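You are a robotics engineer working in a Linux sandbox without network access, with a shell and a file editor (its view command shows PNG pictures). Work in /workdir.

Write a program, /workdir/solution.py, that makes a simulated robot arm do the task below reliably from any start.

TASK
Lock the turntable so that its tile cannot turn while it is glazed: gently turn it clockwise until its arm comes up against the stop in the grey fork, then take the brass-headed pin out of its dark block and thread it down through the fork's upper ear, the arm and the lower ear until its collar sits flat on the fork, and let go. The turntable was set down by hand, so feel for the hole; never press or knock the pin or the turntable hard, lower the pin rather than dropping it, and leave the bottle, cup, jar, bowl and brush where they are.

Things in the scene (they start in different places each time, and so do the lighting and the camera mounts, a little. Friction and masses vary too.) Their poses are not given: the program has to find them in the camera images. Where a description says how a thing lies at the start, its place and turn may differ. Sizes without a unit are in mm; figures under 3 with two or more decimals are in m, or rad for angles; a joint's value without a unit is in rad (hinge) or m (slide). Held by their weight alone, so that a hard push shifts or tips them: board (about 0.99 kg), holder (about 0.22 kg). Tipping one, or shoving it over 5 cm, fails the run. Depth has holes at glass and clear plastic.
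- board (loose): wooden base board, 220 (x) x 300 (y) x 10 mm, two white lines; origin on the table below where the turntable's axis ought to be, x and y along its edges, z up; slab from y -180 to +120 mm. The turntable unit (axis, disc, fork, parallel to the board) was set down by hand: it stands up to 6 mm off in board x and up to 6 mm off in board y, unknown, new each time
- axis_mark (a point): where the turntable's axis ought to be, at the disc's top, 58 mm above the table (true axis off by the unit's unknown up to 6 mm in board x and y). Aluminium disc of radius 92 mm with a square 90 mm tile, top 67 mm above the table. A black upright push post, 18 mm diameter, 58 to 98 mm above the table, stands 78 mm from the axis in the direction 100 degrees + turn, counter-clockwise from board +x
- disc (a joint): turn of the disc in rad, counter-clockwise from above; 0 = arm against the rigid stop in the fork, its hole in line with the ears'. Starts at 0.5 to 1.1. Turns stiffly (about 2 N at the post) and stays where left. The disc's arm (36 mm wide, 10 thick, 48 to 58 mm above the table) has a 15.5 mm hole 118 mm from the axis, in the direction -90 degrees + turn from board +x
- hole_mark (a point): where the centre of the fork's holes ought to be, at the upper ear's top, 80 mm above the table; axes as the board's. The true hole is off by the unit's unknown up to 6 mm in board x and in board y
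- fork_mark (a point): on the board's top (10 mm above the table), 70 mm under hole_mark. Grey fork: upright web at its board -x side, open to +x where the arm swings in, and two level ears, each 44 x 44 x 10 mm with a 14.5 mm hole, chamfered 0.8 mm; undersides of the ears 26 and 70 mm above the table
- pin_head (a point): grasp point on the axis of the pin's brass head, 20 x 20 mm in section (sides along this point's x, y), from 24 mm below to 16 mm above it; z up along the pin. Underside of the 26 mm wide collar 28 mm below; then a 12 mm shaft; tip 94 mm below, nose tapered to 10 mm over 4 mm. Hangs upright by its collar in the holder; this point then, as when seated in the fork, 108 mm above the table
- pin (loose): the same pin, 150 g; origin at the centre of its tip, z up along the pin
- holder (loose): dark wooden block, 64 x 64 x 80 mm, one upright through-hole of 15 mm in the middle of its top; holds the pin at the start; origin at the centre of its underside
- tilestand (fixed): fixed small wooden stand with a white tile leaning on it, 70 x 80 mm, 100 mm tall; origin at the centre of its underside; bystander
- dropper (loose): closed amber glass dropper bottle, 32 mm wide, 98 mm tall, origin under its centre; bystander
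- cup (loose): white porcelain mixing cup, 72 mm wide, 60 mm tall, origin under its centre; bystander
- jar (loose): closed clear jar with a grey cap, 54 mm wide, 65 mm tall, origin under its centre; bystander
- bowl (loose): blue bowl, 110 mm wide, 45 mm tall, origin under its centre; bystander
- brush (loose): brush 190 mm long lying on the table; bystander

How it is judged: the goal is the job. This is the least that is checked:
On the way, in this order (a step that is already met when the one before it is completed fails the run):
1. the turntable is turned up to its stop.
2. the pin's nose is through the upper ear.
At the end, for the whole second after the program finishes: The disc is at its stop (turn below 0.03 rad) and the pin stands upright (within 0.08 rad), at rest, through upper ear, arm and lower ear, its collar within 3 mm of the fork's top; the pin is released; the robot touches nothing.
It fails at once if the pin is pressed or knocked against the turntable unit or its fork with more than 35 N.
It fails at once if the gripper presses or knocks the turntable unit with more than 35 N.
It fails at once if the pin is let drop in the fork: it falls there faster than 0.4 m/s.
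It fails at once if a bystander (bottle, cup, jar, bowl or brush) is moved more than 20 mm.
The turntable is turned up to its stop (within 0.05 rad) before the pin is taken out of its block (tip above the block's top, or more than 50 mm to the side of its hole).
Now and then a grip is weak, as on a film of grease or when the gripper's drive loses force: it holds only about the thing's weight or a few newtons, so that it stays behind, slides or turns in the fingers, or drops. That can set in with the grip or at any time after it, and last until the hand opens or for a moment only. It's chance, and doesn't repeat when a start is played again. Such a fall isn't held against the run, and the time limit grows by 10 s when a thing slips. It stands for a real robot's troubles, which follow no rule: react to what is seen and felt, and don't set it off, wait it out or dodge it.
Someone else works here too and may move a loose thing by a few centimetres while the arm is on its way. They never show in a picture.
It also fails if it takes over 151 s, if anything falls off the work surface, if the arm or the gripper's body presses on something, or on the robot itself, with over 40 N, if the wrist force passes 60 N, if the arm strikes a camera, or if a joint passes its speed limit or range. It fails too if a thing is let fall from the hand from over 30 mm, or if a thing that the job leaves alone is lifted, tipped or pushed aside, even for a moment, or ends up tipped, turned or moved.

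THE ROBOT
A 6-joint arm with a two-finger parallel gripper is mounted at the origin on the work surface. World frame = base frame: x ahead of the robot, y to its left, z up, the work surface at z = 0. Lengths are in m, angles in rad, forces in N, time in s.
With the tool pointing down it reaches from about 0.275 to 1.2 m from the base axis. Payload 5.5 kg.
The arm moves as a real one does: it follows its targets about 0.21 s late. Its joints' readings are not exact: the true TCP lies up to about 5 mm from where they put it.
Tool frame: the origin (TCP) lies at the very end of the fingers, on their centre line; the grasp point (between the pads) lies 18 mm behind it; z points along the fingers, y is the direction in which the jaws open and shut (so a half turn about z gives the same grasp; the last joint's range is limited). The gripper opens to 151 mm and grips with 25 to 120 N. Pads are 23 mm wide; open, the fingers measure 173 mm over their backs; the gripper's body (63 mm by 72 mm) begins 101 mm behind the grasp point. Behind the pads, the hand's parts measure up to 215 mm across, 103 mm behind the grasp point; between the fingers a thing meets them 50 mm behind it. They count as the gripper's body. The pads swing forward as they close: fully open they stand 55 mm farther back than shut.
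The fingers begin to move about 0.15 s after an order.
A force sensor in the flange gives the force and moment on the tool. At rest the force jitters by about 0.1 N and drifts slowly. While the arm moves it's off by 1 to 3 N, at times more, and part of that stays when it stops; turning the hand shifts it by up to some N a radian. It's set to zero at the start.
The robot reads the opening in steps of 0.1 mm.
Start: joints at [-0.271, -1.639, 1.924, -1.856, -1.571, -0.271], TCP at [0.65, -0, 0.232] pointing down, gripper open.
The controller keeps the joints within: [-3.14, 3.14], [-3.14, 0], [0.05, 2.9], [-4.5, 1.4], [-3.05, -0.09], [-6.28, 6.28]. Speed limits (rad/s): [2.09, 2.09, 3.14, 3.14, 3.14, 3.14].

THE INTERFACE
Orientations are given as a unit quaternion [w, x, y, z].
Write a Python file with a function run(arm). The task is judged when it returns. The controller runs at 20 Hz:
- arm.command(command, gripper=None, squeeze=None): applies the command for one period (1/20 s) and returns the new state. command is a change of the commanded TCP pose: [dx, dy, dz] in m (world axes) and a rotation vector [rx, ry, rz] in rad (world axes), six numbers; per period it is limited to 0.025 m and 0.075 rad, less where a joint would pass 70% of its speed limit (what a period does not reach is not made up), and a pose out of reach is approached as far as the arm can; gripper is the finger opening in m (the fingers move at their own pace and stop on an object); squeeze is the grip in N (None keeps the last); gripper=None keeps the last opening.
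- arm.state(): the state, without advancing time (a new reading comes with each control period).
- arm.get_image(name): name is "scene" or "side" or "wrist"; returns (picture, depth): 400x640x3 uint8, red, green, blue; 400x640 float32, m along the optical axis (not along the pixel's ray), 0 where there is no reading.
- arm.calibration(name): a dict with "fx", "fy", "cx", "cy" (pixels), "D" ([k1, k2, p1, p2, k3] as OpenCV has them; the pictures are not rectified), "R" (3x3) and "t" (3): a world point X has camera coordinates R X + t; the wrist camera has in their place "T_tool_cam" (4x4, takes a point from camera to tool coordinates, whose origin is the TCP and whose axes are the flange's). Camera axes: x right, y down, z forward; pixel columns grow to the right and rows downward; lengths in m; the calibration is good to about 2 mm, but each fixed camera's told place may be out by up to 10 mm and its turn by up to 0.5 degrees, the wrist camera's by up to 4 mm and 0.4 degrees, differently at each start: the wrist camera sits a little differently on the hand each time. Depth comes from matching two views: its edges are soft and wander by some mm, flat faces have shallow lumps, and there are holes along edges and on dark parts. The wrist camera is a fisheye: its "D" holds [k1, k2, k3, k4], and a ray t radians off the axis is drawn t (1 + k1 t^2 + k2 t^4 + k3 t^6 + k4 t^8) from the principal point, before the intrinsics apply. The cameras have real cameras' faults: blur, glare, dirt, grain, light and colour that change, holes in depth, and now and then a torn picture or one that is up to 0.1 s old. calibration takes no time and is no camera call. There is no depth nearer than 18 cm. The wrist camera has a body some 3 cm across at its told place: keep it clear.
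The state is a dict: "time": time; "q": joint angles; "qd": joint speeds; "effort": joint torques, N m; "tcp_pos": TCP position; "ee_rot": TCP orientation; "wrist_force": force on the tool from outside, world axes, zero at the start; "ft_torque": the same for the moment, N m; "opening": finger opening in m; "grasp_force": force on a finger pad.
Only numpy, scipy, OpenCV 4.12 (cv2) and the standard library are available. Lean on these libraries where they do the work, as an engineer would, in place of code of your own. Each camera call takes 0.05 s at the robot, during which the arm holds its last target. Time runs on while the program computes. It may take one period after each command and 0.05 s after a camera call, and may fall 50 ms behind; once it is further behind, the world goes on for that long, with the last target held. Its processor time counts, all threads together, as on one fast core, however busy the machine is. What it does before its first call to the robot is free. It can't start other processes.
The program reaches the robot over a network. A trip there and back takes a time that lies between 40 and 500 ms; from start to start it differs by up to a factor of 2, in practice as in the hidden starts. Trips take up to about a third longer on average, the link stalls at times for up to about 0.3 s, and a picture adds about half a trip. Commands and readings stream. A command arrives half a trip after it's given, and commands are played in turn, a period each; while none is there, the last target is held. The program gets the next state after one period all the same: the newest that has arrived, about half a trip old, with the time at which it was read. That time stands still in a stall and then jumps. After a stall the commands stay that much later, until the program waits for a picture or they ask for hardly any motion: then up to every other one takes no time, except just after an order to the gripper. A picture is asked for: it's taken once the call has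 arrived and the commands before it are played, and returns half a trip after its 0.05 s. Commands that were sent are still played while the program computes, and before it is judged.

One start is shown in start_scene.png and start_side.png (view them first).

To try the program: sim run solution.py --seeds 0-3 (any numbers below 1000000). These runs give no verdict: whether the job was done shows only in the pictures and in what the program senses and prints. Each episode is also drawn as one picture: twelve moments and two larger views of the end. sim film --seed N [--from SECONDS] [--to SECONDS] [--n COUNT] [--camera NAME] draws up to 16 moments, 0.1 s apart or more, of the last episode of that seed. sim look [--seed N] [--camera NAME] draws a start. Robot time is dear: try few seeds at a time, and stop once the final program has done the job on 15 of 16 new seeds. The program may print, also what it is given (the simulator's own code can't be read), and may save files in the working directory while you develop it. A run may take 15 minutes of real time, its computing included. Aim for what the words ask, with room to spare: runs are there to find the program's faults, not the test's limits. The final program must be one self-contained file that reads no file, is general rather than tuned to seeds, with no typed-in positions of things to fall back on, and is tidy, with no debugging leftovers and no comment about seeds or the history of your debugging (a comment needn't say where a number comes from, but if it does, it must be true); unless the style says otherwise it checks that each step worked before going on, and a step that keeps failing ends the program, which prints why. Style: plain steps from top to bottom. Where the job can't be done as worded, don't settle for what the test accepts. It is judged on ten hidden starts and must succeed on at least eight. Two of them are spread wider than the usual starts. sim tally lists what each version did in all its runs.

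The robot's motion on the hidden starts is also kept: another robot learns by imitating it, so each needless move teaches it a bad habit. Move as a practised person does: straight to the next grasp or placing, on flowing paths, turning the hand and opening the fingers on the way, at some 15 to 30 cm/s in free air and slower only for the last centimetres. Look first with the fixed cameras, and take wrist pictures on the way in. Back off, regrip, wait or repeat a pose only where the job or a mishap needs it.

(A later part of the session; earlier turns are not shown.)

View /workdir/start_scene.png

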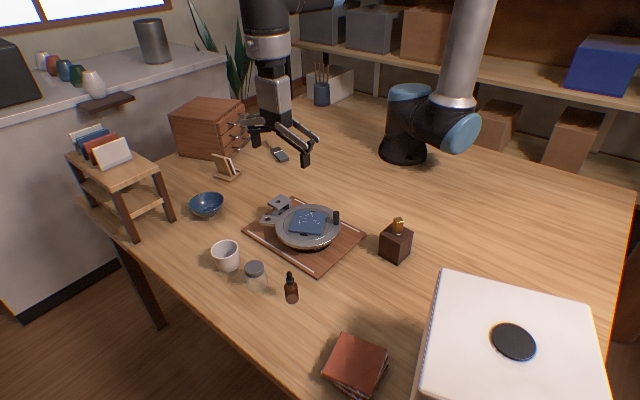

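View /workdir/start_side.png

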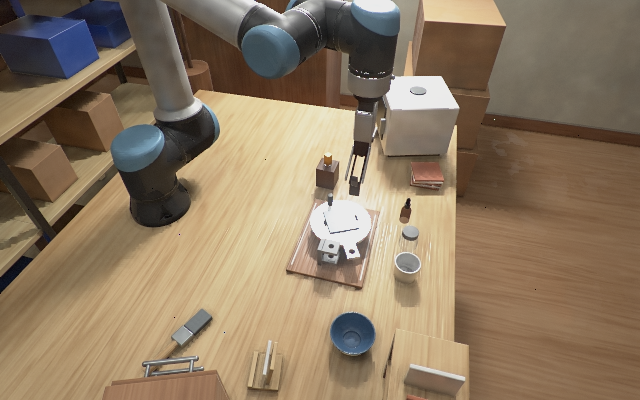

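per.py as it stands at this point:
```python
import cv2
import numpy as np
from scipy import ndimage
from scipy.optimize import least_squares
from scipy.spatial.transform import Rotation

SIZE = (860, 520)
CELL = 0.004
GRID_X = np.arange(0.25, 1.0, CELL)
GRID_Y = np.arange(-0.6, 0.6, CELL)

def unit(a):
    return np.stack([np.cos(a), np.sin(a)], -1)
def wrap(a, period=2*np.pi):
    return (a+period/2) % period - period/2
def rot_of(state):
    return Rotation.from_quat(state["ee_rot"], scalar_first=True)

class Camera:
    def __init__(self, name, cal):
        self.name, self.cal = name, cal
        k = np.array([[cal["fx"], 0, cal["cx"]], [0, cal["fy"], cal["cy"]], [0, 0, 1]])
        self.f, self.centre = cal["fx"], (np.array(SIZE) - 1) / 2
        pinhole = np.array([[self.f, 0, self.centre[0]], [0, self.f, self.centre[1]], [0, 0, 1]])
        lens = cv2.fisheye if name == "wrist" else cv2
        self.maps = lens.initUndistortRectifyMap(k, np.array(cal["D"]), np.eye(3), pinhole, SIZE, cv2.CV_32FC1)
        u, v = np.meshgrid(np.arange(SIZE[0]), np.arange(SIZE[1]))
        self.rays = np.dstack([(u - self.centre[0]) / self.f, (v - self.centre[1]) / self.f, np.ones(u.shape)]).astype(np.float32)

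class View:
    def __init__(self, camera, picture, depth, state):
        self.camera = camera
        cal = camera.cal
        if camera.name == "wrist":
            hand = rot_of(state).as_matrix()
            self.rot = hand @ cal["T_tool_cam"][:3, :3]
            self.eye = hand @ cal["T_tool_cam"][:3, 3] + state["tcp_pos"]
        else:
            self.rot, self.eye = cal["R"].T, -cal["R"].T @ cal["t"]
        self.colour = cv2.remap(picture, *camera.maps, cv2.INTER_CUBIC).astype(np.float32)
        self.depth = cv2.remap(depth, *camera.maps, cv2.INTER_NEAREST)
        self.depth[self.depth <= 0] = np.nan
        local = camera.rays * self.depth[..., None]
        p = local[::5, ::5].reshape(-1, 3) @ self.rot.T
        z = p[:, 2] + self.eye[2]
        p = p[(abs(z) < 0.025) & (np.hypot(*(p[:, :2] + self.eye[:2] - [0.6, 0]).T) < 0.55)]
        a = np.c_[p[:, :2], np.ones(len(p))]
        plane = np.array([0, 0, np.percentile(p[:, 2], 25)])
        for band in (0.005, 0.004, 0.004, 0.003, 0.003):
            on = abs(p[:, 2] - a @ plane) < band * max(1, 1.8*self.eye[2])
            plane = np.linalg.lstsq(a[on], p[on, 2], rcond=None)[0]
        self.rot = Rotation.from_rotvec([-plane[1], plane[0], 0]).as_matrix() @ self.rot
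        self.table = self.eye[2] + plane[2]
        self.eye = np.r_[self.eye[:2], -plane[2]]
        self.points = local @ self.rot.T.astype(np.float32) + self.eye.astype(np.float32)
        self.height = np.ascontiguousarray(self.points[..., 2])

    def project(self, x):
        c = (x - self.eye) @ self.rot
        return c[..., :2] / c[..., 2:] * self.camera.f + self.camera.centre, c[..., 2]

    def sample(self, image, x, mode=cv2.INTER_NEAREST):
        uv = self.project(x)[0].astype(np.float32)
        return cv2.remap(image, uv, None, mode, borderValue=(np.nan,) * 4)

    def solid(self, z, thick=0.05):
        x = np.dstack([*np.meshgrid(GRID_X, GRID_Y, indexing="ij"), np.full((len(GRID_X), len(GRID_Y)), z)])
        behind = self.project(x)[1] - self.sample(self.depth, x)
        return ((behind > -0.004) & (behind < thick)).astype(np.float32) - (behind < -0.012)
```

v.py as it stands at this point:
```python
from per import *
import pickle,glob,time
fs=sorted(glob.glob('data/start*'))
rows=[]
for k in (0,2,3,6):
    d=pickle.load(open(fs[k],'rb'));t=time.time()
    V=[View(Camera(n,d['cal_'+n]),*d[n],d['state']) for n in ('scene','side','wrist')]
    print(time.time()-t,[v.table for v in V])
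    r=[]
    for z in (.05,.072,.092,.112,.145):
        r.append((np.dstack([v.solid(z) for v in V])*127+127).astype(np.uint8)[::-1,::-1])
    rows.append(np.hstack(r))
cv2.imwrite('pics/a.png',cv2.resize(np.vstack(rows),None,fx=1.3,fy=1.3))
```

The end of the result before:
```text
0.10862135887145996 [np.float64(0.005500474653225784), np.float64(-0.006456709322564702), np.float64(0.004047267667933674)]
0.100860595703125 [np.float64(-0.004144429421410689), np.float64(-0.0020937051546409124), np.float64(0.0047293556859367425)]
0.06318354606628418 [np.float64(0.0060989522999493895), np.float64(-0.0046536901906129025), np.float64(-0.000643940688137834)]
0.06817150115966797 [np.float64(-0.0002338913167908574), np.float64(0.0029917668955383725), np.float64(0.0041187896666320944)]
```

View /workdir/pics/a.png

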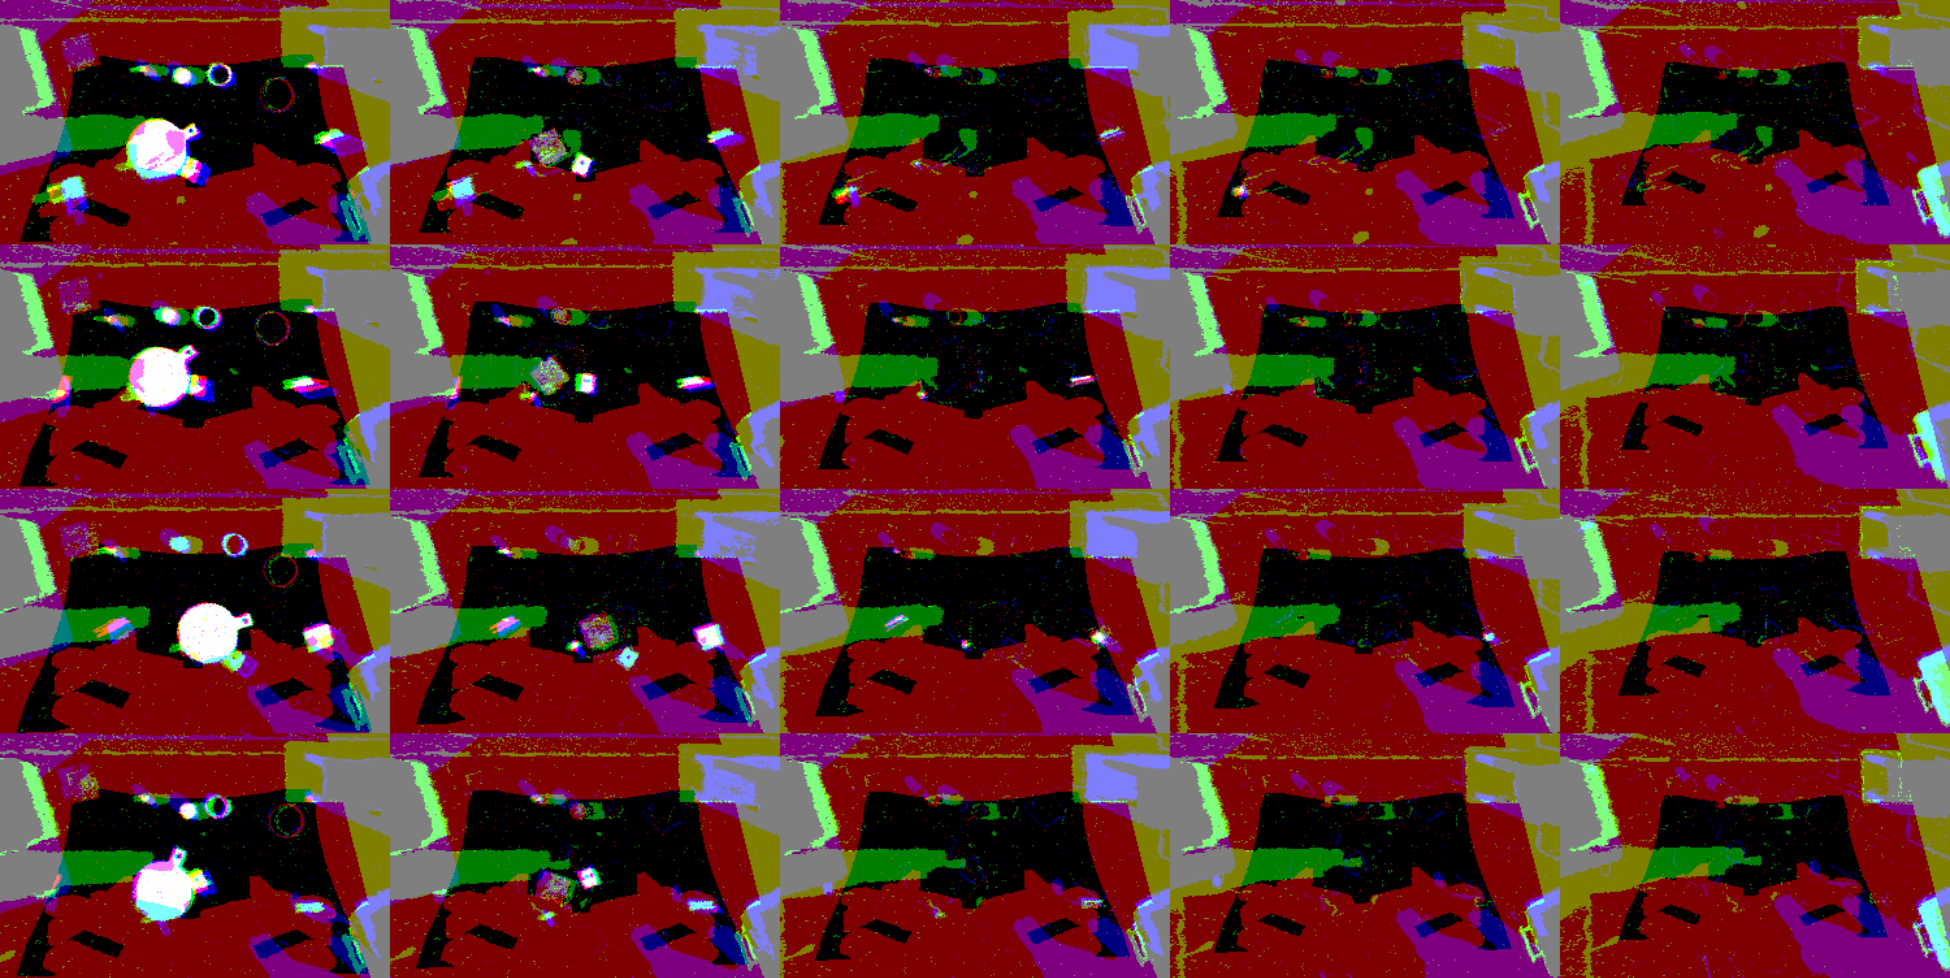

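```bash
cd /workdir; python3 - <<'E'
s=open('per.py').read()
s=s[:s.index('    def solid(')]+'''    def solid(self, x, thick=0.05):
        behind = self.project(x)[1] - self.sample(self.depth, x)
        return ((behind > 0) & (behind < thick)).astype(np.float32) - (behind < 0)

def place(points, xy, angle):
    c, s = np.cos(angle)[..., None], np.sin(angle)[..., None]
    x, y = points[:, 0], points[:, 1]
    return np.stack(np.broadcast_arrays(xy[0] + c * x - s * y, xy[1] + s * x + c * y, points[:, 2]), -1)

def patch(x0, x1, y0, y1, z, step=0.004):
    x, y = np.meshgrid(np.arange(x0, x1 + 1e-6, step), np.arange(y0, y1 + 1e-6, step))
    return np.c_[x.ravel(), y.ravel(), np.full(x.size, z)]

def layer(views, z):
    x = np.dstack([*np.meshgrid(GRID_X, GRID_Y, indexing="ij"), np.full((len(GRID_X), len(GRID_Y)), z)])
    return np.clip(sum(v.solid(x) for v in views), -1, 1)

def ring_mean(image, inner, outer):
    n = int(outer / CELL)
    r = np.hypot(*np.mgrid[-n:n + 1, -n:n + 1]) * CELL
    kernel = ((r >= inner) & (r <= outer)).astype(np.float32)
    return cv2.filter2D(image, -1, kernel / kernel.sum())

def peak(score):
    i, j = np.unravel_index(score.argmax(), score.shape)
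    return np.array([GRID_X[i], GRID_Y[j]])

POST = 0.078 * unit(np.radians(100))
HOLE = np.array([0, -0.118])

def spot_turntable(views):
    level = layer(views, 0.05)
    axis = peak(ring_mean(level, 0, 0.09) + ring_mean(level, 0.07, 0.092) - ring_mean(level, 0.096, 0.12))
    angles = np.radians(np.arange(360.0))
    def support(points):
        return sum(v.solid(place(points, axis, angles)) for v in views).mean(1)
    post = patch(-.006, .006, -.006, .006, 0.085, 0.003) + np.r_[POST, 0]
    disc = support(patch(-.016, .016, -.134, -.1, 0.05)) + support(post)
    board = (support(patch(-.03, .02, -.138, -.098, 0.073))
             + 0.5 * support(np.r_[patch(-.104, -.09, -.17, .11, .005,.007), patch(.09, .104, -.17, .11, .005,.007), patch(-.1, .1, .1, .114, .005,.007)])
             - 0.5 * support(np.r_[patch(-.13, -.116, -.17, .11, .005,.007), patch(.116, .13, -.17, .11, .005,.007), patch(-.1, .1, .126, .14, .005,.007)]))
    turns = np.arange(-3, 75)
    score = board[:, None] + disc[(np.arange(360)[:, None] + turns) % 360]
    i, j = np.unravel_index(score.argmax(), score.shape)
    return np.r_[axis, wrap(angles[i]), np.radians(turns[j]), 0, 0]

def holder_score(views):
    block, head, above = layer(views, 0.065), layer(views, 0.11), layer(views, 0.145)
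    return (ring_mean(block, 0, 0.032) - 0.7*ring_mean(block, 0.05, 0.07)
             + ring_mean(head, 0, 0.011) - ring_mean(head, 0.022, 0.045) - ring_mean(above, 0, 0.04))

def segment(a, b, z, step=0.002):
    a, b = np.array(a), np.array(b)
    n = np.linalg.norm(b - a)
    t = np.linspace(0.0015, n - 0.0015, max(2, int(n / step)))[:, None] / n
    p = a + t * (b - a)
    return np.c_[p, np.full(len(p), z), np.tile([b[1] - a[1], a[0] - b[0], 0], (len(p), 1)) / n]

def rectangle(x0, x1, y0, y1, z, step=0.002):
    c = [(x0, y0), (x1, y0), (x1, y1), (x0, y1)]
    return np.vstack([segment(c[i], c[(i + 1) % 4], z, step) for i in range(4)])

def circle(centre, radius, z, n, sign=1):
    u = unit(np.linspace(0, 2 * np.pi, n, endpoint=False))
    return np.c_[centre + radius * u, np.full(n, z), sign * u, np.zeros(n)]

def moved(edges, xy, angle):
    angle=np.asarray(angle)
    return np.c_[place(edges[:, :3], xy, angle), place(edges[:, 3:], (0, 0), angle)]

DISC = np.r_[circle(0, 0.092, 0.058, 120), rectangle(-.045, .045, -.045, .045, 0.067, 0.004),
             segment((-.018, -.094), (-.018, -.136), .058), segment((-.018, -.136), (.018, -.136), .058), segment((.018, -.136), (.018, -.094), .058),
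             circle(HOLE, 0.00775, 0.058, 24, -1), circle(POST, 0.009, 0.098, 30)]
FORK = np.r_[rectangle(-.032, .022, -.022, .022, 0.08), circle(0, 0.0078, 0.08, 40, -1)]
BOARD = rectangle(-.11, .11, -.18, .12, 0.01, 0.006)

def turntable_edges(p):
    return np.r_[moved(DISC, p[:2], p[2] + p[3]), moved(FORK + np.r_[HOLE, 0, 0, 0, 0], p[:2], p[2]),
                 moved(BOARD + np.r_[p[4:6], 0, 0, 0, 0], p[:2], p[2])]

def edge_offsets(view, edges, reach, by_colour):
    s = np.arange(-reach, reach + 1e-6, 0.00025)
    def across(image, s, mode=cv2.INTER_NEAREST):
        return view.sample(image, edges[:, None, :3] + s[:, None] * edges[:, None, 3:], mode)
    if not by_colour:
        rise = across(view.height, s) - edges[:, 2:3]
        top, lower = abs(rise) < 0.0045, rise < -0.0045
        run = np.cumsum(top.astype(int) - lower, 1)
        k = (run.argmax(1) + len(s) - 1 - run[:, ::-1].argmax(1)) // 2
        return s[k], (run.max(1) >= 6) & (run.max(1) - run[:, -1] >= 6)
    rise = across(view.height, np.linspace(-0.005, 0.005, 11)) - edges[:, 2:3]
    seen = ((abs(rise[:, :5]) < 0.005).sum(1) >= 2) & ~(rise > 0.008).any(1) & np.isfinite(rise[:, 6:]).any(1)
    s = np.arange(-reach-0.002, reach + 0.002+1e-6, 0.00025)
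    slope = np.linalg.norm(ndimage.gaussian_filter1d(np.nan_to_num(across(view.colour, s, cv2.INTER_LINEAR)), 2, 1, order=1), axis=2)[:,8:-8]
    s=s[8:-8]
    k = slope.argmax(1)
    return s[k], seen & (k > 0) & (k < len(s) - 1) & (slope.max(1) > 1.0)

def fit_edges(view, model, p, reach=0.012, colour=True):
    stages = [(reach, False), (0.008, False)] + [(0.003, True), (0.00175, True)]*colour
    for reach, by_colour in stages:
        edges = model(p)
        offset, seen = edge_offsets(view, edges, reach, by_colour)
        target, normal = (edges[:, :3] + offset[:, None] * edges[:, 3:])[seen], edges[seen, 3:]
        start = p
        def misfit(q):
            return np.r_[((model(q)[seen, :3] - target) * normal).sum(1), 0.003 * (q - start)] * 1000
        fit = least_squares(misfit, p, loss="cauchy", f_scale=0.5 if by_colour else 2.0, x_scale="jac", max_nfev=12)
        p = fit.x
    good=np.zeros(len(edges),bool); good[seen]=abs(fit.fun[:-len(p)]) < (0.7 if colour else 2.5)
    return p, good
'''
open('per.py','w').write(s)
E
cat > viz.py <<'E'
import cv2,numpy as np
def overlay(v,edges,good=None,centre=None,half=150,out=600):
    uv=v.project(edges[:,:3])[0]
    c=np.median(uv,0) if centre is None else v.project(np.array(centre))[0]
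    k=out/(2*half);M=np.array([[k,0,out/2-k*c[0]],[0,k,out/2-k*c[1]]])
    im=cv2.warpAffine(v.colour[...,::-1].clip(0,255).astype(np.uint8),M,(out,out),flags=cv2.INTER_CUBIC)
    for i,p in enumerate(uv@M[:,:2].T+M[:,2]):
        if np.isfinite(p).all() and abs(p).max()<1e4: cv2.circle(im,(int(p[0]*16),int(p[1]*16)),20,(0,255,0) if good is None or good[i] else (0,0,255),-1,cv2.LINE_AA,4)
    return im
def sheet(ims,n,name='pics/a.png'):
    ims=list(ims)
    while len(ims)%n: ims.append(ims[0]*0)
    cv2.imwrite(name,np.vstack([np.hstack(ims[i:i+n]) for i in range(0,len(ims),n)]))
E
cat > v.py <<'E'
from per import *
from viz import *
import pickle,glob,time
np.set_printoptions(precision=4,suppress=True,linewidth=200)
fs=sorted(glob.glob('data/start*'))
ims=[]
for f in fs:
    d=pickle.load(open(f,'rb'))
    V=[View(Camera(n,d['cal_'+n]),*d[n],d['state']) for n in ('scene','side','wrist')]
    t=time.time();p0=spot_turntable(V);t1=time.time();p,g=fit_edges(V[2],turntable_edges,p0);t2=time.time()
    pd,_=fit_edges(V[2],turntable_edges,p0,colour=False)
    s=holder_score(V);h=peak(s);m=s.max();s[np.hypot(*np.meshgrid(GRID_X-h[0],GRID_Y-h[1],indexing='ij'))<.07]=-9
    print(p,'fixed',(spot_turntable(V[:2])-p)[:4],'coarse',(p0-p)[:4],'depth',(pd-p)[:4],g.sum(),round(t1-t,2),round(t2-t1,2));print('   ',h,m,peak(s),s.max())
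    ims.append(overlay(V[2],turntable_edges(p),g,half=150,out=640))
sheet(ims[:6],3)
E
python3 v.py
```

View /workdir/pics/a.png

```text
[ 0.5432  0.115  -0.384   0.8811 -0.0045 -0.004 ] fixed [-0.0052 -0.003   0.0175 -0.0084] coarse [-0.0052 -0.003   0.0175 -0.0084] depth [ 0.0006 -0.0003  0.004  -0.0176] 220 0.12 0.11
    [0.414 0.38 ] 4.317136 [ 0.906 -0.384] 2.6917787
[ 0.6358  0.0989  0.311   0.9896 -0.0001  0.0005] fixed [ 0.0022 -0.0069 -0.0143 -0.0471] coarse [ 0.0022 -0.0029 -0.0318  0.0052] depth [-0.0003 -0.0007 -0.0017  0.0027] 271 0.13 0.09
    [0.602 0.36 ] 4.3257623 [ 0.914 -0.384] 2.630997
[ 0.5935  0.1062 -0.1069  0.7861  0.0061  0.002 ] fixed [-0.0035 -0.0022  0.0022  0.0167] coarse [-0.0035  0.0018  0.0022  0.0342] depth [ 0.0007 -0.0007 -0.0004  0.0008] 345 0.11 0.09
    [0.554 0.42 ] 3.4004369 [ 0.914 -0.376] 2.5722563
[ 0.5591 -0.0386 -0.6609  0.9834 -0.0015  0.001 ] fixed [-0.0051 -0.0054  0.0151 -0.006 ] coarse [-0.0011 -0.0014  0.0151 -0.0409] depth [ 0.0017 -0.0005 -0.0045  0.0071] 226 0.13 0.09
    [ 0.542 -0.384] 4.5850306 [ 0.802 -0.368] 2.5572445
[ 0.5799  0.0178  0.0057  0.6104 -0.0008 -0.0049] fixed [-0.0019 -0.0018  0.0117 -0.017 ] coarse [-0.0019 -0.0018  0.0117 -0.017 ] depth [ 0.0006  0.0002  0.0034 -0.0016] 302 0.12 0.09
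    [ 0.506 -0.38 ] 4.3832455 [ 0.906 -0.38 ] 2.2804255
[ 0.5044 -0.0384 -0.0272  0.7509  0.007   0.0011] fixed [-0.0024 -0.0056 -0.0077  0.017 ] coarse [-0.0024 -0.0056  0.0098 -0.0004] depth [-0.0001 -0.0005  0.0019  0.0092] 183 0.14 0.08
    [ 0.534 -0.416] 3.9273024 [ 0.81  -0.376] 2.7818558
[ 0.514   0.1016  0.398   0.7689 -0.0032  0.0025] fixed [ 0.     -0.0056  0.0209 -0.0533] coarse [ 0.     -0.0056  0.0209 -0.0184] depth [ 0.0011 -0.0003  0.0034 -0.0119] 291 0.11 0.1
    [0.538 0.452] 2.9660518 [ 0.914 -0.376] 2.7228775
[ 0.5631  0.1839 -0.1471  0.5017  0.001  -0.0025] fixed [-0.0091  0.0001  0.0249  0.0045] coarse [-0.0051  0.0001  0.0074  0.0045] depth [ 0.0003 -0.0012  0.0017  0.0039] 224 0.14 0.09
    [ 0.55  -0.224] 4.681383 [ 0.91  -0.372] 2.6043859
[ 0.5502 -0.09   -0.1666  0.927  -0.0035 -0.0018] fixed [-0.0002  0.006   0.027  -0.0369] coarse [-0.0002 -0.002   0.027  -0.0194] depth [ 0.0016  0.0003  0.0196 -0.016 ] 178 0.12 0.1
    [0.442 0.272] 4.4159985 [ 0.806 -0.368] 2.696925
[ 0.6532 -0.0162 -0.1219  1.0117 -0.0024 -0.0038] fixed [-0.0072 -0.0038  0.0172 -0.0866] coarse [-0.0032  0.0002 -0.0003  0.0181] depth [ 0.0004  0.0002 -0.0015  0.0064] 331 0.12 0.09
    [0.526 0.228] 4.067425 [ 0.906 -0.38 ] 2.6561022
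```

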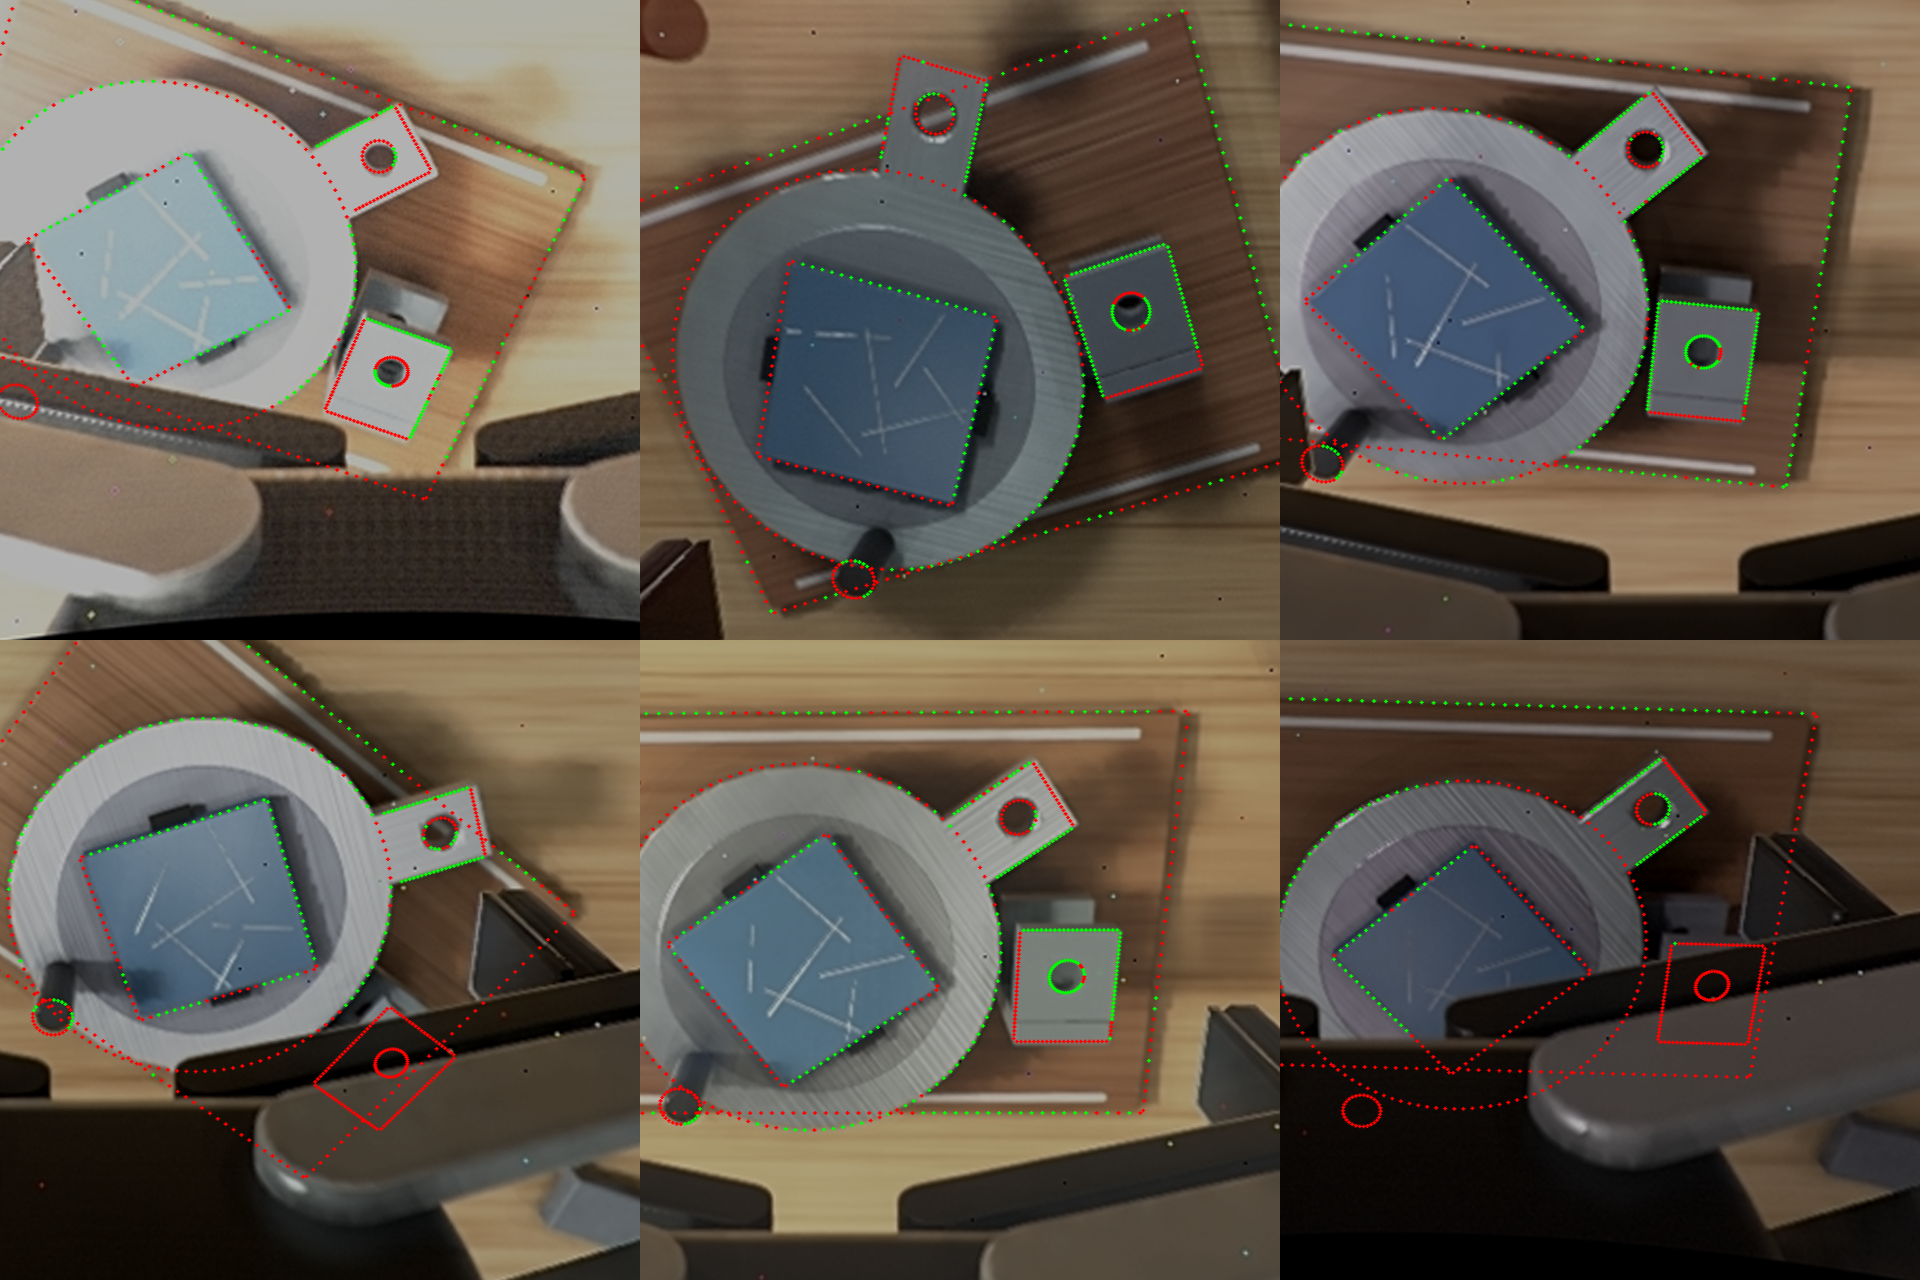

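```bash
cd /workdir; cat > v.py <<'E'
from per import *
from viz import *
import pickle,glob,time
np.set_printoptions(precision=4,suppress=True,linewidth=200)
fs=sorted(glob.glob('data/start*'))
G=dict(disc=circle(0, 0.092, 0.058, 120),tile=rectangle(-.045, .045, -.045, .045, 0.067, 0.004),a1=segment((-.018, -.094), (-.018, -.136), .058),aend= segment((-.018, -.138), (.018, -.138), .058),a2= segment((.018, -.136), (.018, -.094), .058),ahole=circle(HOLE, 0.00775, 0.058, 24, -1),post= circle(POST, 0.009, 0.098, 30))
c=[(-.034,-.022),(.022,-.022),(.022,.022),(-.034,.022)]
F={'f%d'%i:segment(c[i],c[(i+1)%4],.08) for i in range(4)};F['hole']=circle(0, 0.0078, 0.08, 40, -1)
import per
per.DISC=np.vstack(list(G.values()));per.FORK=np.vstack(list(F.values()))
names=sum([[k]*len(v) for k,v in {**G,**F,'board':BOARD}.items()],[]);names=np.array(names)
def model(p): return turntable_edges(p)+[0,0,p[6],0,0,0]
ims=[];print(list(dict.fromkeys(names.tolist())))
for f in fs:
    d=pickle.load(open(f,'rb'))
    V=[View(Camera(n,d['cal_'+n]),*d[n],d['state']) for n in ('scene','side','wrist')]
    p0=spot_turntable(V);p,g=fit_edges(V[2],turntable_edges,p0)
    p,g=fit_edges(V[2],model,np.r_[p,0]);
    o,s=edge_offsets(V[2],model(p),.0025,True)
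    print(p,round(V[2].table,4),g.sum(),np.array([np.median(o[s&(names==k)])*1000 if (s&(names==k)).any() else np.nan for k in dict.fromkeys(names)]).round(1))
    h=V[2].sample(V[2].height,place(np.r_[patch(-.03,.03,-.03,.03,.067)],p[:2],np.array([p[2]])));print('   tile h',np.nanmedian(h))
    ims.append(overlay(V[2],model(p),g,half=150,out=640))
sheet(ims[:6],3)
E
python3 v.py
```

View /workdir/pics/a.png

```text
['disc', 'tile', 'a1', 'aend', 'a2', 'ahole', 'post', 'f0', 'f1', 'f2', 'f3', 'hole', 'board']
[ 0.5432  0.1148 -0.3859  0.8838 -0.0045 -0.0041  0.    ] 0.004 237 [ 0.8  0.   nan  0.8  0.1  1.5  nan  0.4  0.   1.8  0.5  1.  -0.2]
   tile h 0.06632888
[0.6355 0.0989 0.3113 0.9897 0.003  0.0004 0.    ] 0.0049 310 [-1.  -0.2 -0.2 -0.5 -0.7 -0.7  0.5  0.   0.3  0.   0.3  0.3 -0.5]
   tile h 0.06612721
[ 0.5939  0.1062 -0.1076  0.7842  0.0058 -0.0011  0.    ] 0.0047 339 [-0.5 -0.5  0.3  0.3  0.  -1.  -0.4  0.  -0.5  0.3  0.   0.5  0. ]
   tile h 0.06632878
[ 0.5592 -0.0389 -0.6608  0.9832 -0.0017  0.0012  0.    ] -0.0006 230 [-0.2 -0.5 -0.2  0.8 -0.2 -1.  -0.7  nan  nan  nan  nan  nan -0.1]
   tile h 0.06628592
[ 0.58    0.0178  0.0063  0.6091 -0.0009 -0.0049  0.    ] 0.0033 364 [-0.7 -0.5 -0.2  0.  -0.5 -1.1 -1.   0.  -0.2  1.8 -0.2  0.3  0. ]
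   tile h 0.06621578
[ 0.5038 -0.0376 -0.0268  0.749   0.0077  0.0002  0.    ] 0.0021 197 [-0.5 -0.5  0.3  0.3  0.3 -1.   nan  nan  nan  nan  nan  nan  0. ]
   tile h 0.0663892
[ 0.5141  0.1016  0.3998  0.7664 -0.0035  0.0026  0.    ] 0.0041 319 [-0.2 -0.2  0.8  0.3  0.5 -0.5  nan  0.  -0.2  0.  -0.2  0.8  0. ]
   tile h 0.06640364
[ 0.5631  0.1845 -0.1457  0.4989  0.0011 -0.0031  0.    ] 0.0057 318 [-0.2  0.3  0.3  0.3  0.3 -0.7  nan  0.  -0.2  0.3 -0.2  0.8  0. ]
   tile h 0.06627008
[ 0.5503 -0.0901 -0.1666  0.927  -0.0036 -0.0018  0.    ] 0.0075 188 [-0.5 -0.7  0.   0.3 -0.2 -1.   nan  nan  nan  nan  nan  nan  0. ]
   tile h 0.06604722
[ 0.6532 -0.0163 -0.1203  1.0102 -0.0025 -0.0038  0.    ] 0.0057 357 [-0.7 -0.5  0.   0.  -0.2 -0.7  0.   0.3 -0.5  0.  -0.2  0.   0. ]
   tile h 0.066251785
```

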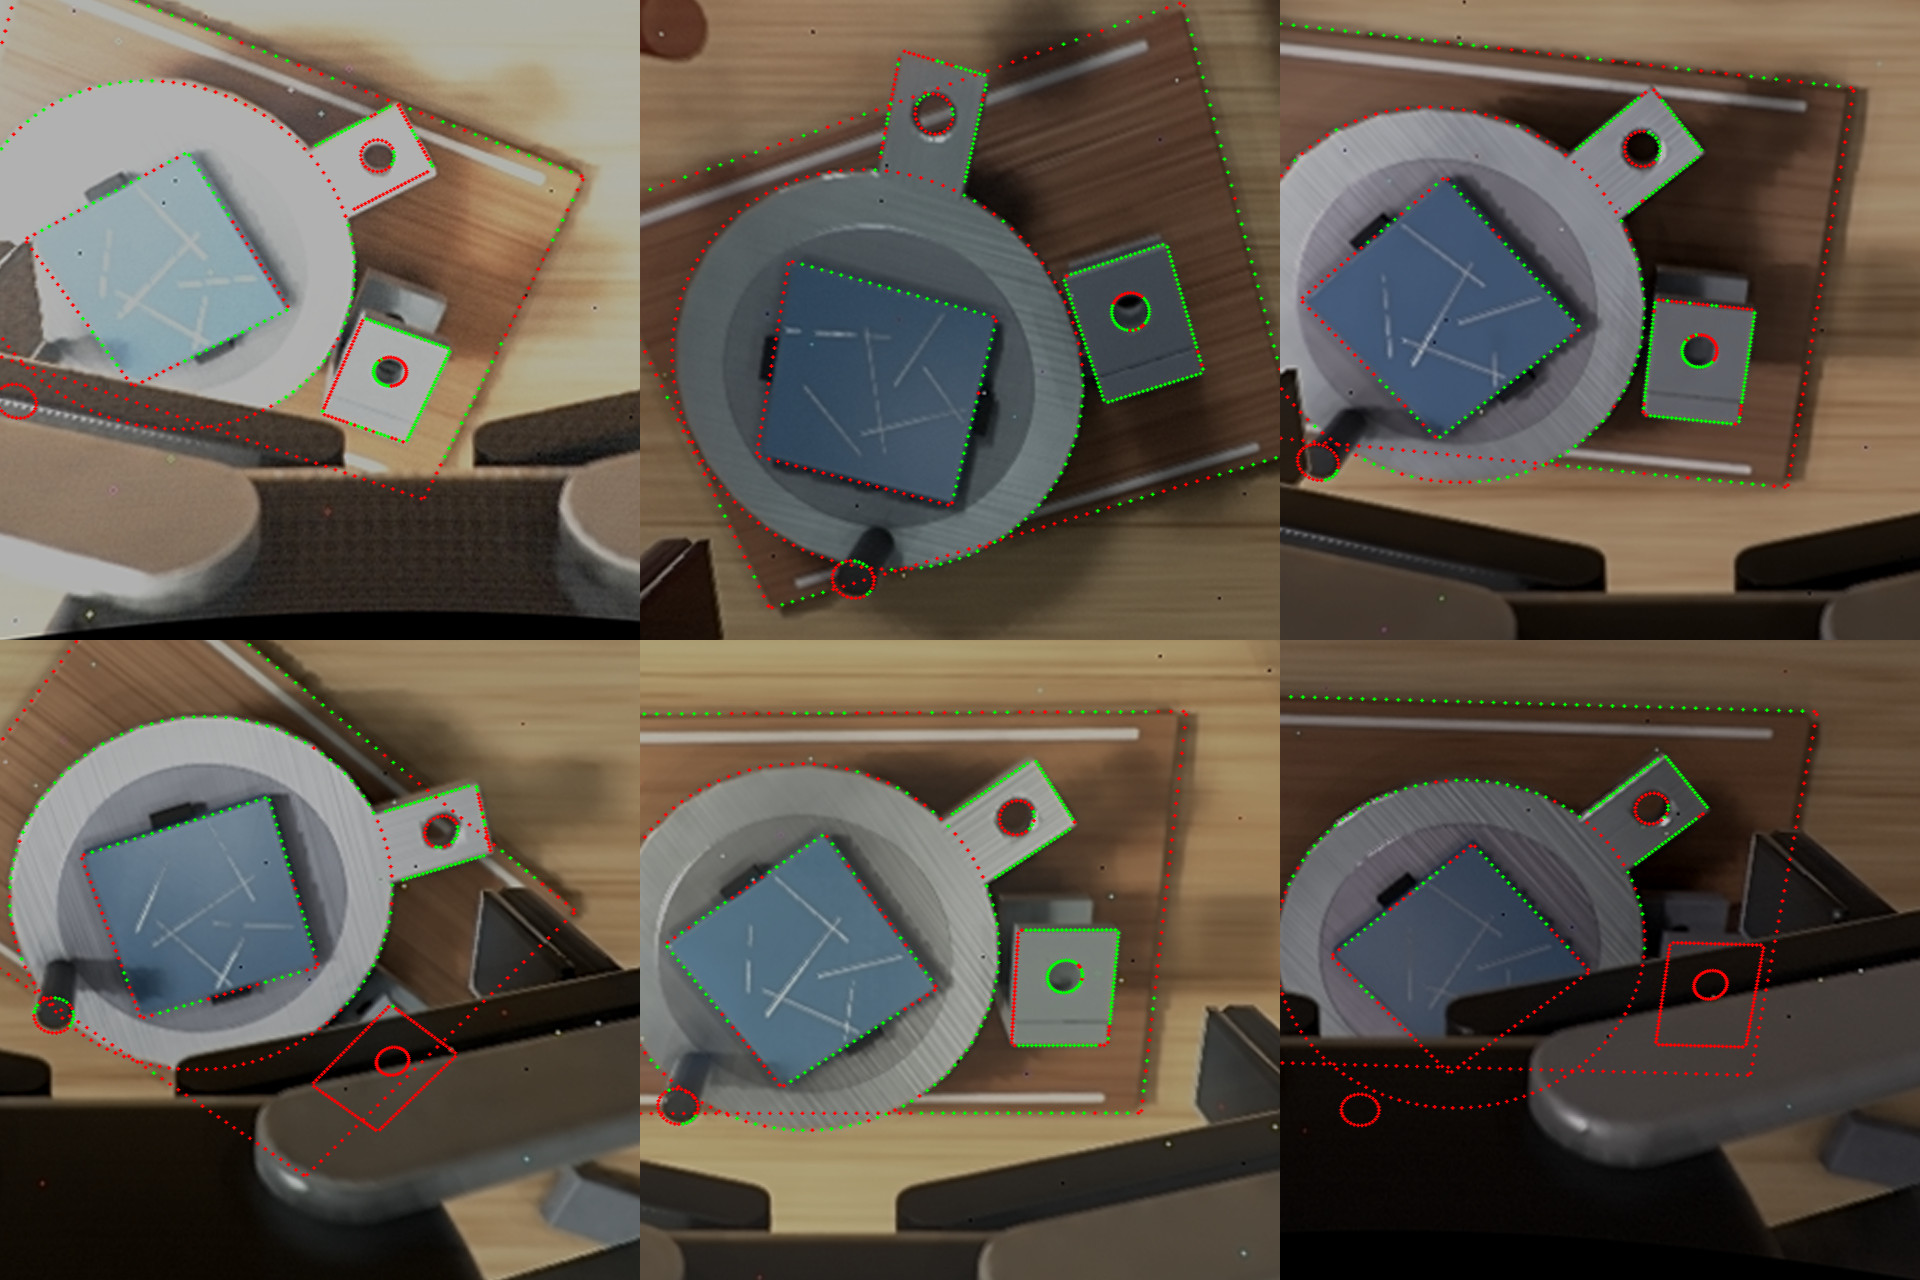

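```bash
cd /workdir; cat > v2.py <<'E'
exec(open('v.py').read().split('def model')[0])
for f in fs:
    d=pickle.load(open(f,'rb'))
    V=[View(Camera(n,d['cal_'+n]),*d[n],d['state']) for n in ('scene','side','wrist')]
    p0=spot_turntable(V);r=[]
    for k in (.995,1,1.005,1.01,1.015,1.02):
        v=View(V[2].camera,d['wrist'][0],d['wrist'][1]*k,d['state'])
        p,g=fit_edges(v,turntable_edges,p0);r.append(int(g.sum()))
    v=V[2]
    hs=[np.nanmedian(v.sample(v.height,place(P,p[:2],np.array([p[2]])))) for P in (patch(.095,.105,-.17,.1,.01),circle(0,.083,.058,100)[:,:3],patch(-.03,-.012,-.135,-.1,.08))]
    print(r,np.array(hs)*1000)
E
python3 v2.py
```

```text
[247, 244, 212, 209, 197, 187] [10.2534 58.0524 79.9316]
[281, 314, 383, 392, 321, 247] [10.6355 57.9236 79.6949]
[340, 369, 357, 367, 276, 251] [10.0825 57.9535 79.3338]
[224, 236, 236, 234, 194, 174] [10.6999 58.0786     nan]
[315, 367, 423, 399, 342, 272] [10.2356 58.0132 79.8615]
[172, 197, 198, 220, 88, 58] [ 9.8037 57.9895     nan]
[305, 325, 294, 293, 220, 175] [10.409  57.8391 79.9153]
[279, 320, 334, 258, 249, 204] [10.0591 57.6396 79.2226]
[198, 186, 205, 231, 230, 207] [10.2771 57.7559     nan]
[347, 362, 426, 395, 355, 258] [10.4991 57.9329 79.3171]
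/workdir/v2.py:10: RuntimeWarning: All-NaN slice encountered
  hs=[np.nanmedian(v.sample(v.height,place(P,p[:2],np.array([p[2]])))) for P in (patch(.095,.105,-.17,.1,.01),circle(0,.083,.058,100)[:,:3],patch(-.03,-.012,-.135,-.1,.08))]
```

```bash
cd /workdir; sed -i 's/(-.018, -.136), (.018, -.136)/(-.018, -.138), (.018, -.138)/; s/rectangle(-.032, .022/rectangle(-.034, .022/' per.py
cat > rec.py <<'E'
import pickle,time,numpy as np
class Rec:
    def __init__(s,arm): s.a=arm;s.log=[];s.ims=[];s.cal={};s.cmd=np.array(arm.state()['tcp_pos'])
    def state(s): return s.a.state()
    def calibration(s,n): s.cal[n]=s.a.calibration(n);return s.cal[n]
    def command(s,c,gripper=None,squeeze=None):
        st=s.a.command(c,gripper=gripper,squeeze=squeeze);s.cmd=s.cmd+np.array(c[:3]);s.log.append((s.cmd,st));return st
    def get_image(s,n):
        b=s.a.state();r=s.a.get_image(n);s.ims.append((n,r[0],r[1],s.a.state(),b));return r
    def save(s,tag):
        pickle.dump(dict(log=s.log,ims=s.ims,cal=s.cal),open('data/%s_%d.pkl'%(tag,time.time_ns()),'wb'))
E
cat > ex_body.py <<'E'
def down(yaw): return Rotation.from_euler('xz',[np.pi,yaw])
class Hand:
    def __init__(s,arm):
        s.arm=arm;s.state=arm.state();s.pos=np.array(s.state['tcp_pos']);s.rot=rot_of(s.state)
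        s.cams={n:Camera(n,arm.calibration(n)) for n in ('scene','side','wrist')}
    def step(s,pos=None,rot=None,**k):
        pos=s.pos if pos is None else pos;rot=s.rot if rot is None else rot
        s.state=s.arm.command(np.r_[pos-s.pos,(rot*s.rot.inv()).as_rotvec()],**k);s.pos,s.rot=np.array(pos),rot
    def hold(s,n,**k):
        for _ in range(n): s.step(**k)
    def move(s,pos,rot=None,v=.2,**k):
        rot=s.rot if rot is None else rot;p0,r0=s.pos,s.rot;w=(rot*r0.inv()).as_rotvec()
        n=int(20*max(np.linalg.norm(pos-p0)/v*1.5,np.linalg.norm(w)*1.3,.3))+1
        for t in np.arange(1,n+1)/n:
            u=t*t*(3-2*t);s.step(p0+u*(pos-p0),Rotation.from_rotvec(w*u)*r0,**k)
    def look(s,n='wrist'):
        im=s.arm.get_image(n);s.state=s.arm.state();return View(s.cams[n],*im,s.state)
def go(arm):
    h=Hand(arm);V=[h.look(n) for n in h.cams]
    p=fit_edges(V[2],turntable_edges,spot_turntable(V))[0];hold=peak(holder_score(V));print(p,hold)
    def at(a,lead,z): return np.r_[p[:2]+.078*unit(a)+lead*unit(a-np.pi/2),z]
    a=p[2]+p[3]+np.radians(100)
    h.move(at(a,0,.125),down(a-np.pi),gripper=.044,squeeze=40);h.hold(8);v=h.look()
    p=fit_edges(v,turntable_edges,p)[0];print(p,v.table);a=p[2]+p[3]+np.radians(100);a0=p[2]+np.radians(100)
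    h.move(at(a,0,.078+v.table),down(a-np.pi),v=.1);h.move(at(a,.013,.078+v.table),v=.05)
    for t in np.arange(1,31)/30:
        b=a+(a0+.1-a)*t*t*(3-2*t);h.step(at(b,.013,.078+v.table),down(b-np.pi))
    print('creep',len(arm.log))
    for d in np.arange(0,.016,.0003):
        b=a0+.1-d/.078;h.step(at(b,.013,.078+v.table),down(b-np.pi))
    h.hold(10);h.look()
    h.move(at(b,0,.078+v.table));h.move(at(b,0,.125));h.hold(8);v=h.look();p=fit_edges(v,turntable_edges,p)[0];print(p)
    h.move(h.pos+[0,0,.03]);yaw=b-np.pi
    h.move(np.r_[hold-.02*unit(yaw),.165]);h.hold(8);v=h.look()
    P=v.points[(v.height>.118)&(v.height<.13)&(np.linalg.norm(v.points[...,:2]-hold,axis=2)<.06)]
    (x,y),wh,ang=cv2.minAreaRect(P[:,:2]*1000);print(x,y,wh,ang,v.table)
    yaw+=wrap(np.radians(ang)-yaw,np.pi/2);xy=np.array([x,y])/1000
    h.move(np.r_[xy,.14],down(yaw));h.hold(8);h.look()
    h.move(np.r_[xy,.092+v.table],v=.1);h.hold(6);print('close',len(arm.log));h.hold(20,gripper=0.0);h.look()
    h.move(np.r_[xy,.2]);h.hold(8);h.look()
    hole=p[:2]+.118*unit(p[2]-np.pi/2)
    h.move(np.r_[hole,.21]);h.hold(8);h.look()
    h.move(np.r_[hole,.185]);h.hold(8);v=h.look()
    h.move(np.r_[hole-.02*unit(p[2]),.166+v.table]);h.hold(10);print('touch',len(arm.log));f0=h.state['wrist_force'][2]
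    for i in range(200):
        h.step(h.pos-[0,0,.0001])
        if h.state['wrist_force'][2]-f0>8: break
    h.hold(20);h.look();h.move(h.pos+[0,0,.01]);h.hold(10)
def run(arm):
    arm=Rec(arm)
    try: go(arm)
    finally: arm.save('ex')
E
cat per.py rec.py ex_body.py > ex.py; sim run ex.py --seeds 0,4
```

```text
seed 0: stopped at 19.28 s: the force at the wrist passed 60 N (19.28 s, 0.38 s of it while the program computed)
  peaks (forces smoothed over 0.04 s; joint_speed as a share of its limit): {'wrist_N': 62.5, 'joint_speed': 0.33}
  printed:
    [ 0.54305919  0.11497482 -0.38505688  0.8576802  -0.00453818 -0.0041966 ] [0.414 0.38 ]
    [ 0.54086846  0.11850143 -0.38408982  0.86459031 -0.00506619 -0.00646586] 0.0037590427150829275
    creep 99
    [ 0.54322326  0.12142899 -0.38695483  1.05124613 -0.00338231 -0.00642465]
    422.38189697265625 410.1927185058594 (60.5989990234375, 61.840965270996094) 29.245145797729492 0.00353423180409812
seed 4: ran (37.29 s, 0.38 s of it while the program computed)
  peaks (forces smoothed over 0.04 s; joint_speed as a share of its limit): {'wrist_N': 17.19, 'joint_speed': 0.35}
  printed:
    [ 0.559041   -0.03876052 -0.66069502  0.98317072 -0.00154267  0.00119125] [ 0.542 -0.384]
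    [ 5.59293347e-01 -3.97132785e-02 -6.64850929e-01  9.83389812e-01
     -3.59340007e-03  8.48392654e-04] -0.0007322375899760369
    creep 89
    [ 5.61781512e-01 -3.95432129e-02 -6.86943654e-01  1.36132225e+00
     -2.56094778e-03  3.78438842e-04]
    555.403564453125 -366.0733337402344 (59.631771087646484, 59.44603729248047) 58.86841583251953 -0.0006811509250816972
    close 287
    touch 409
seed 0 drawn, picture: /workdir/pics/film_12_0.png
seed 4 drawn, picture: /workdir/pics/film_12_4.png
2 run
```

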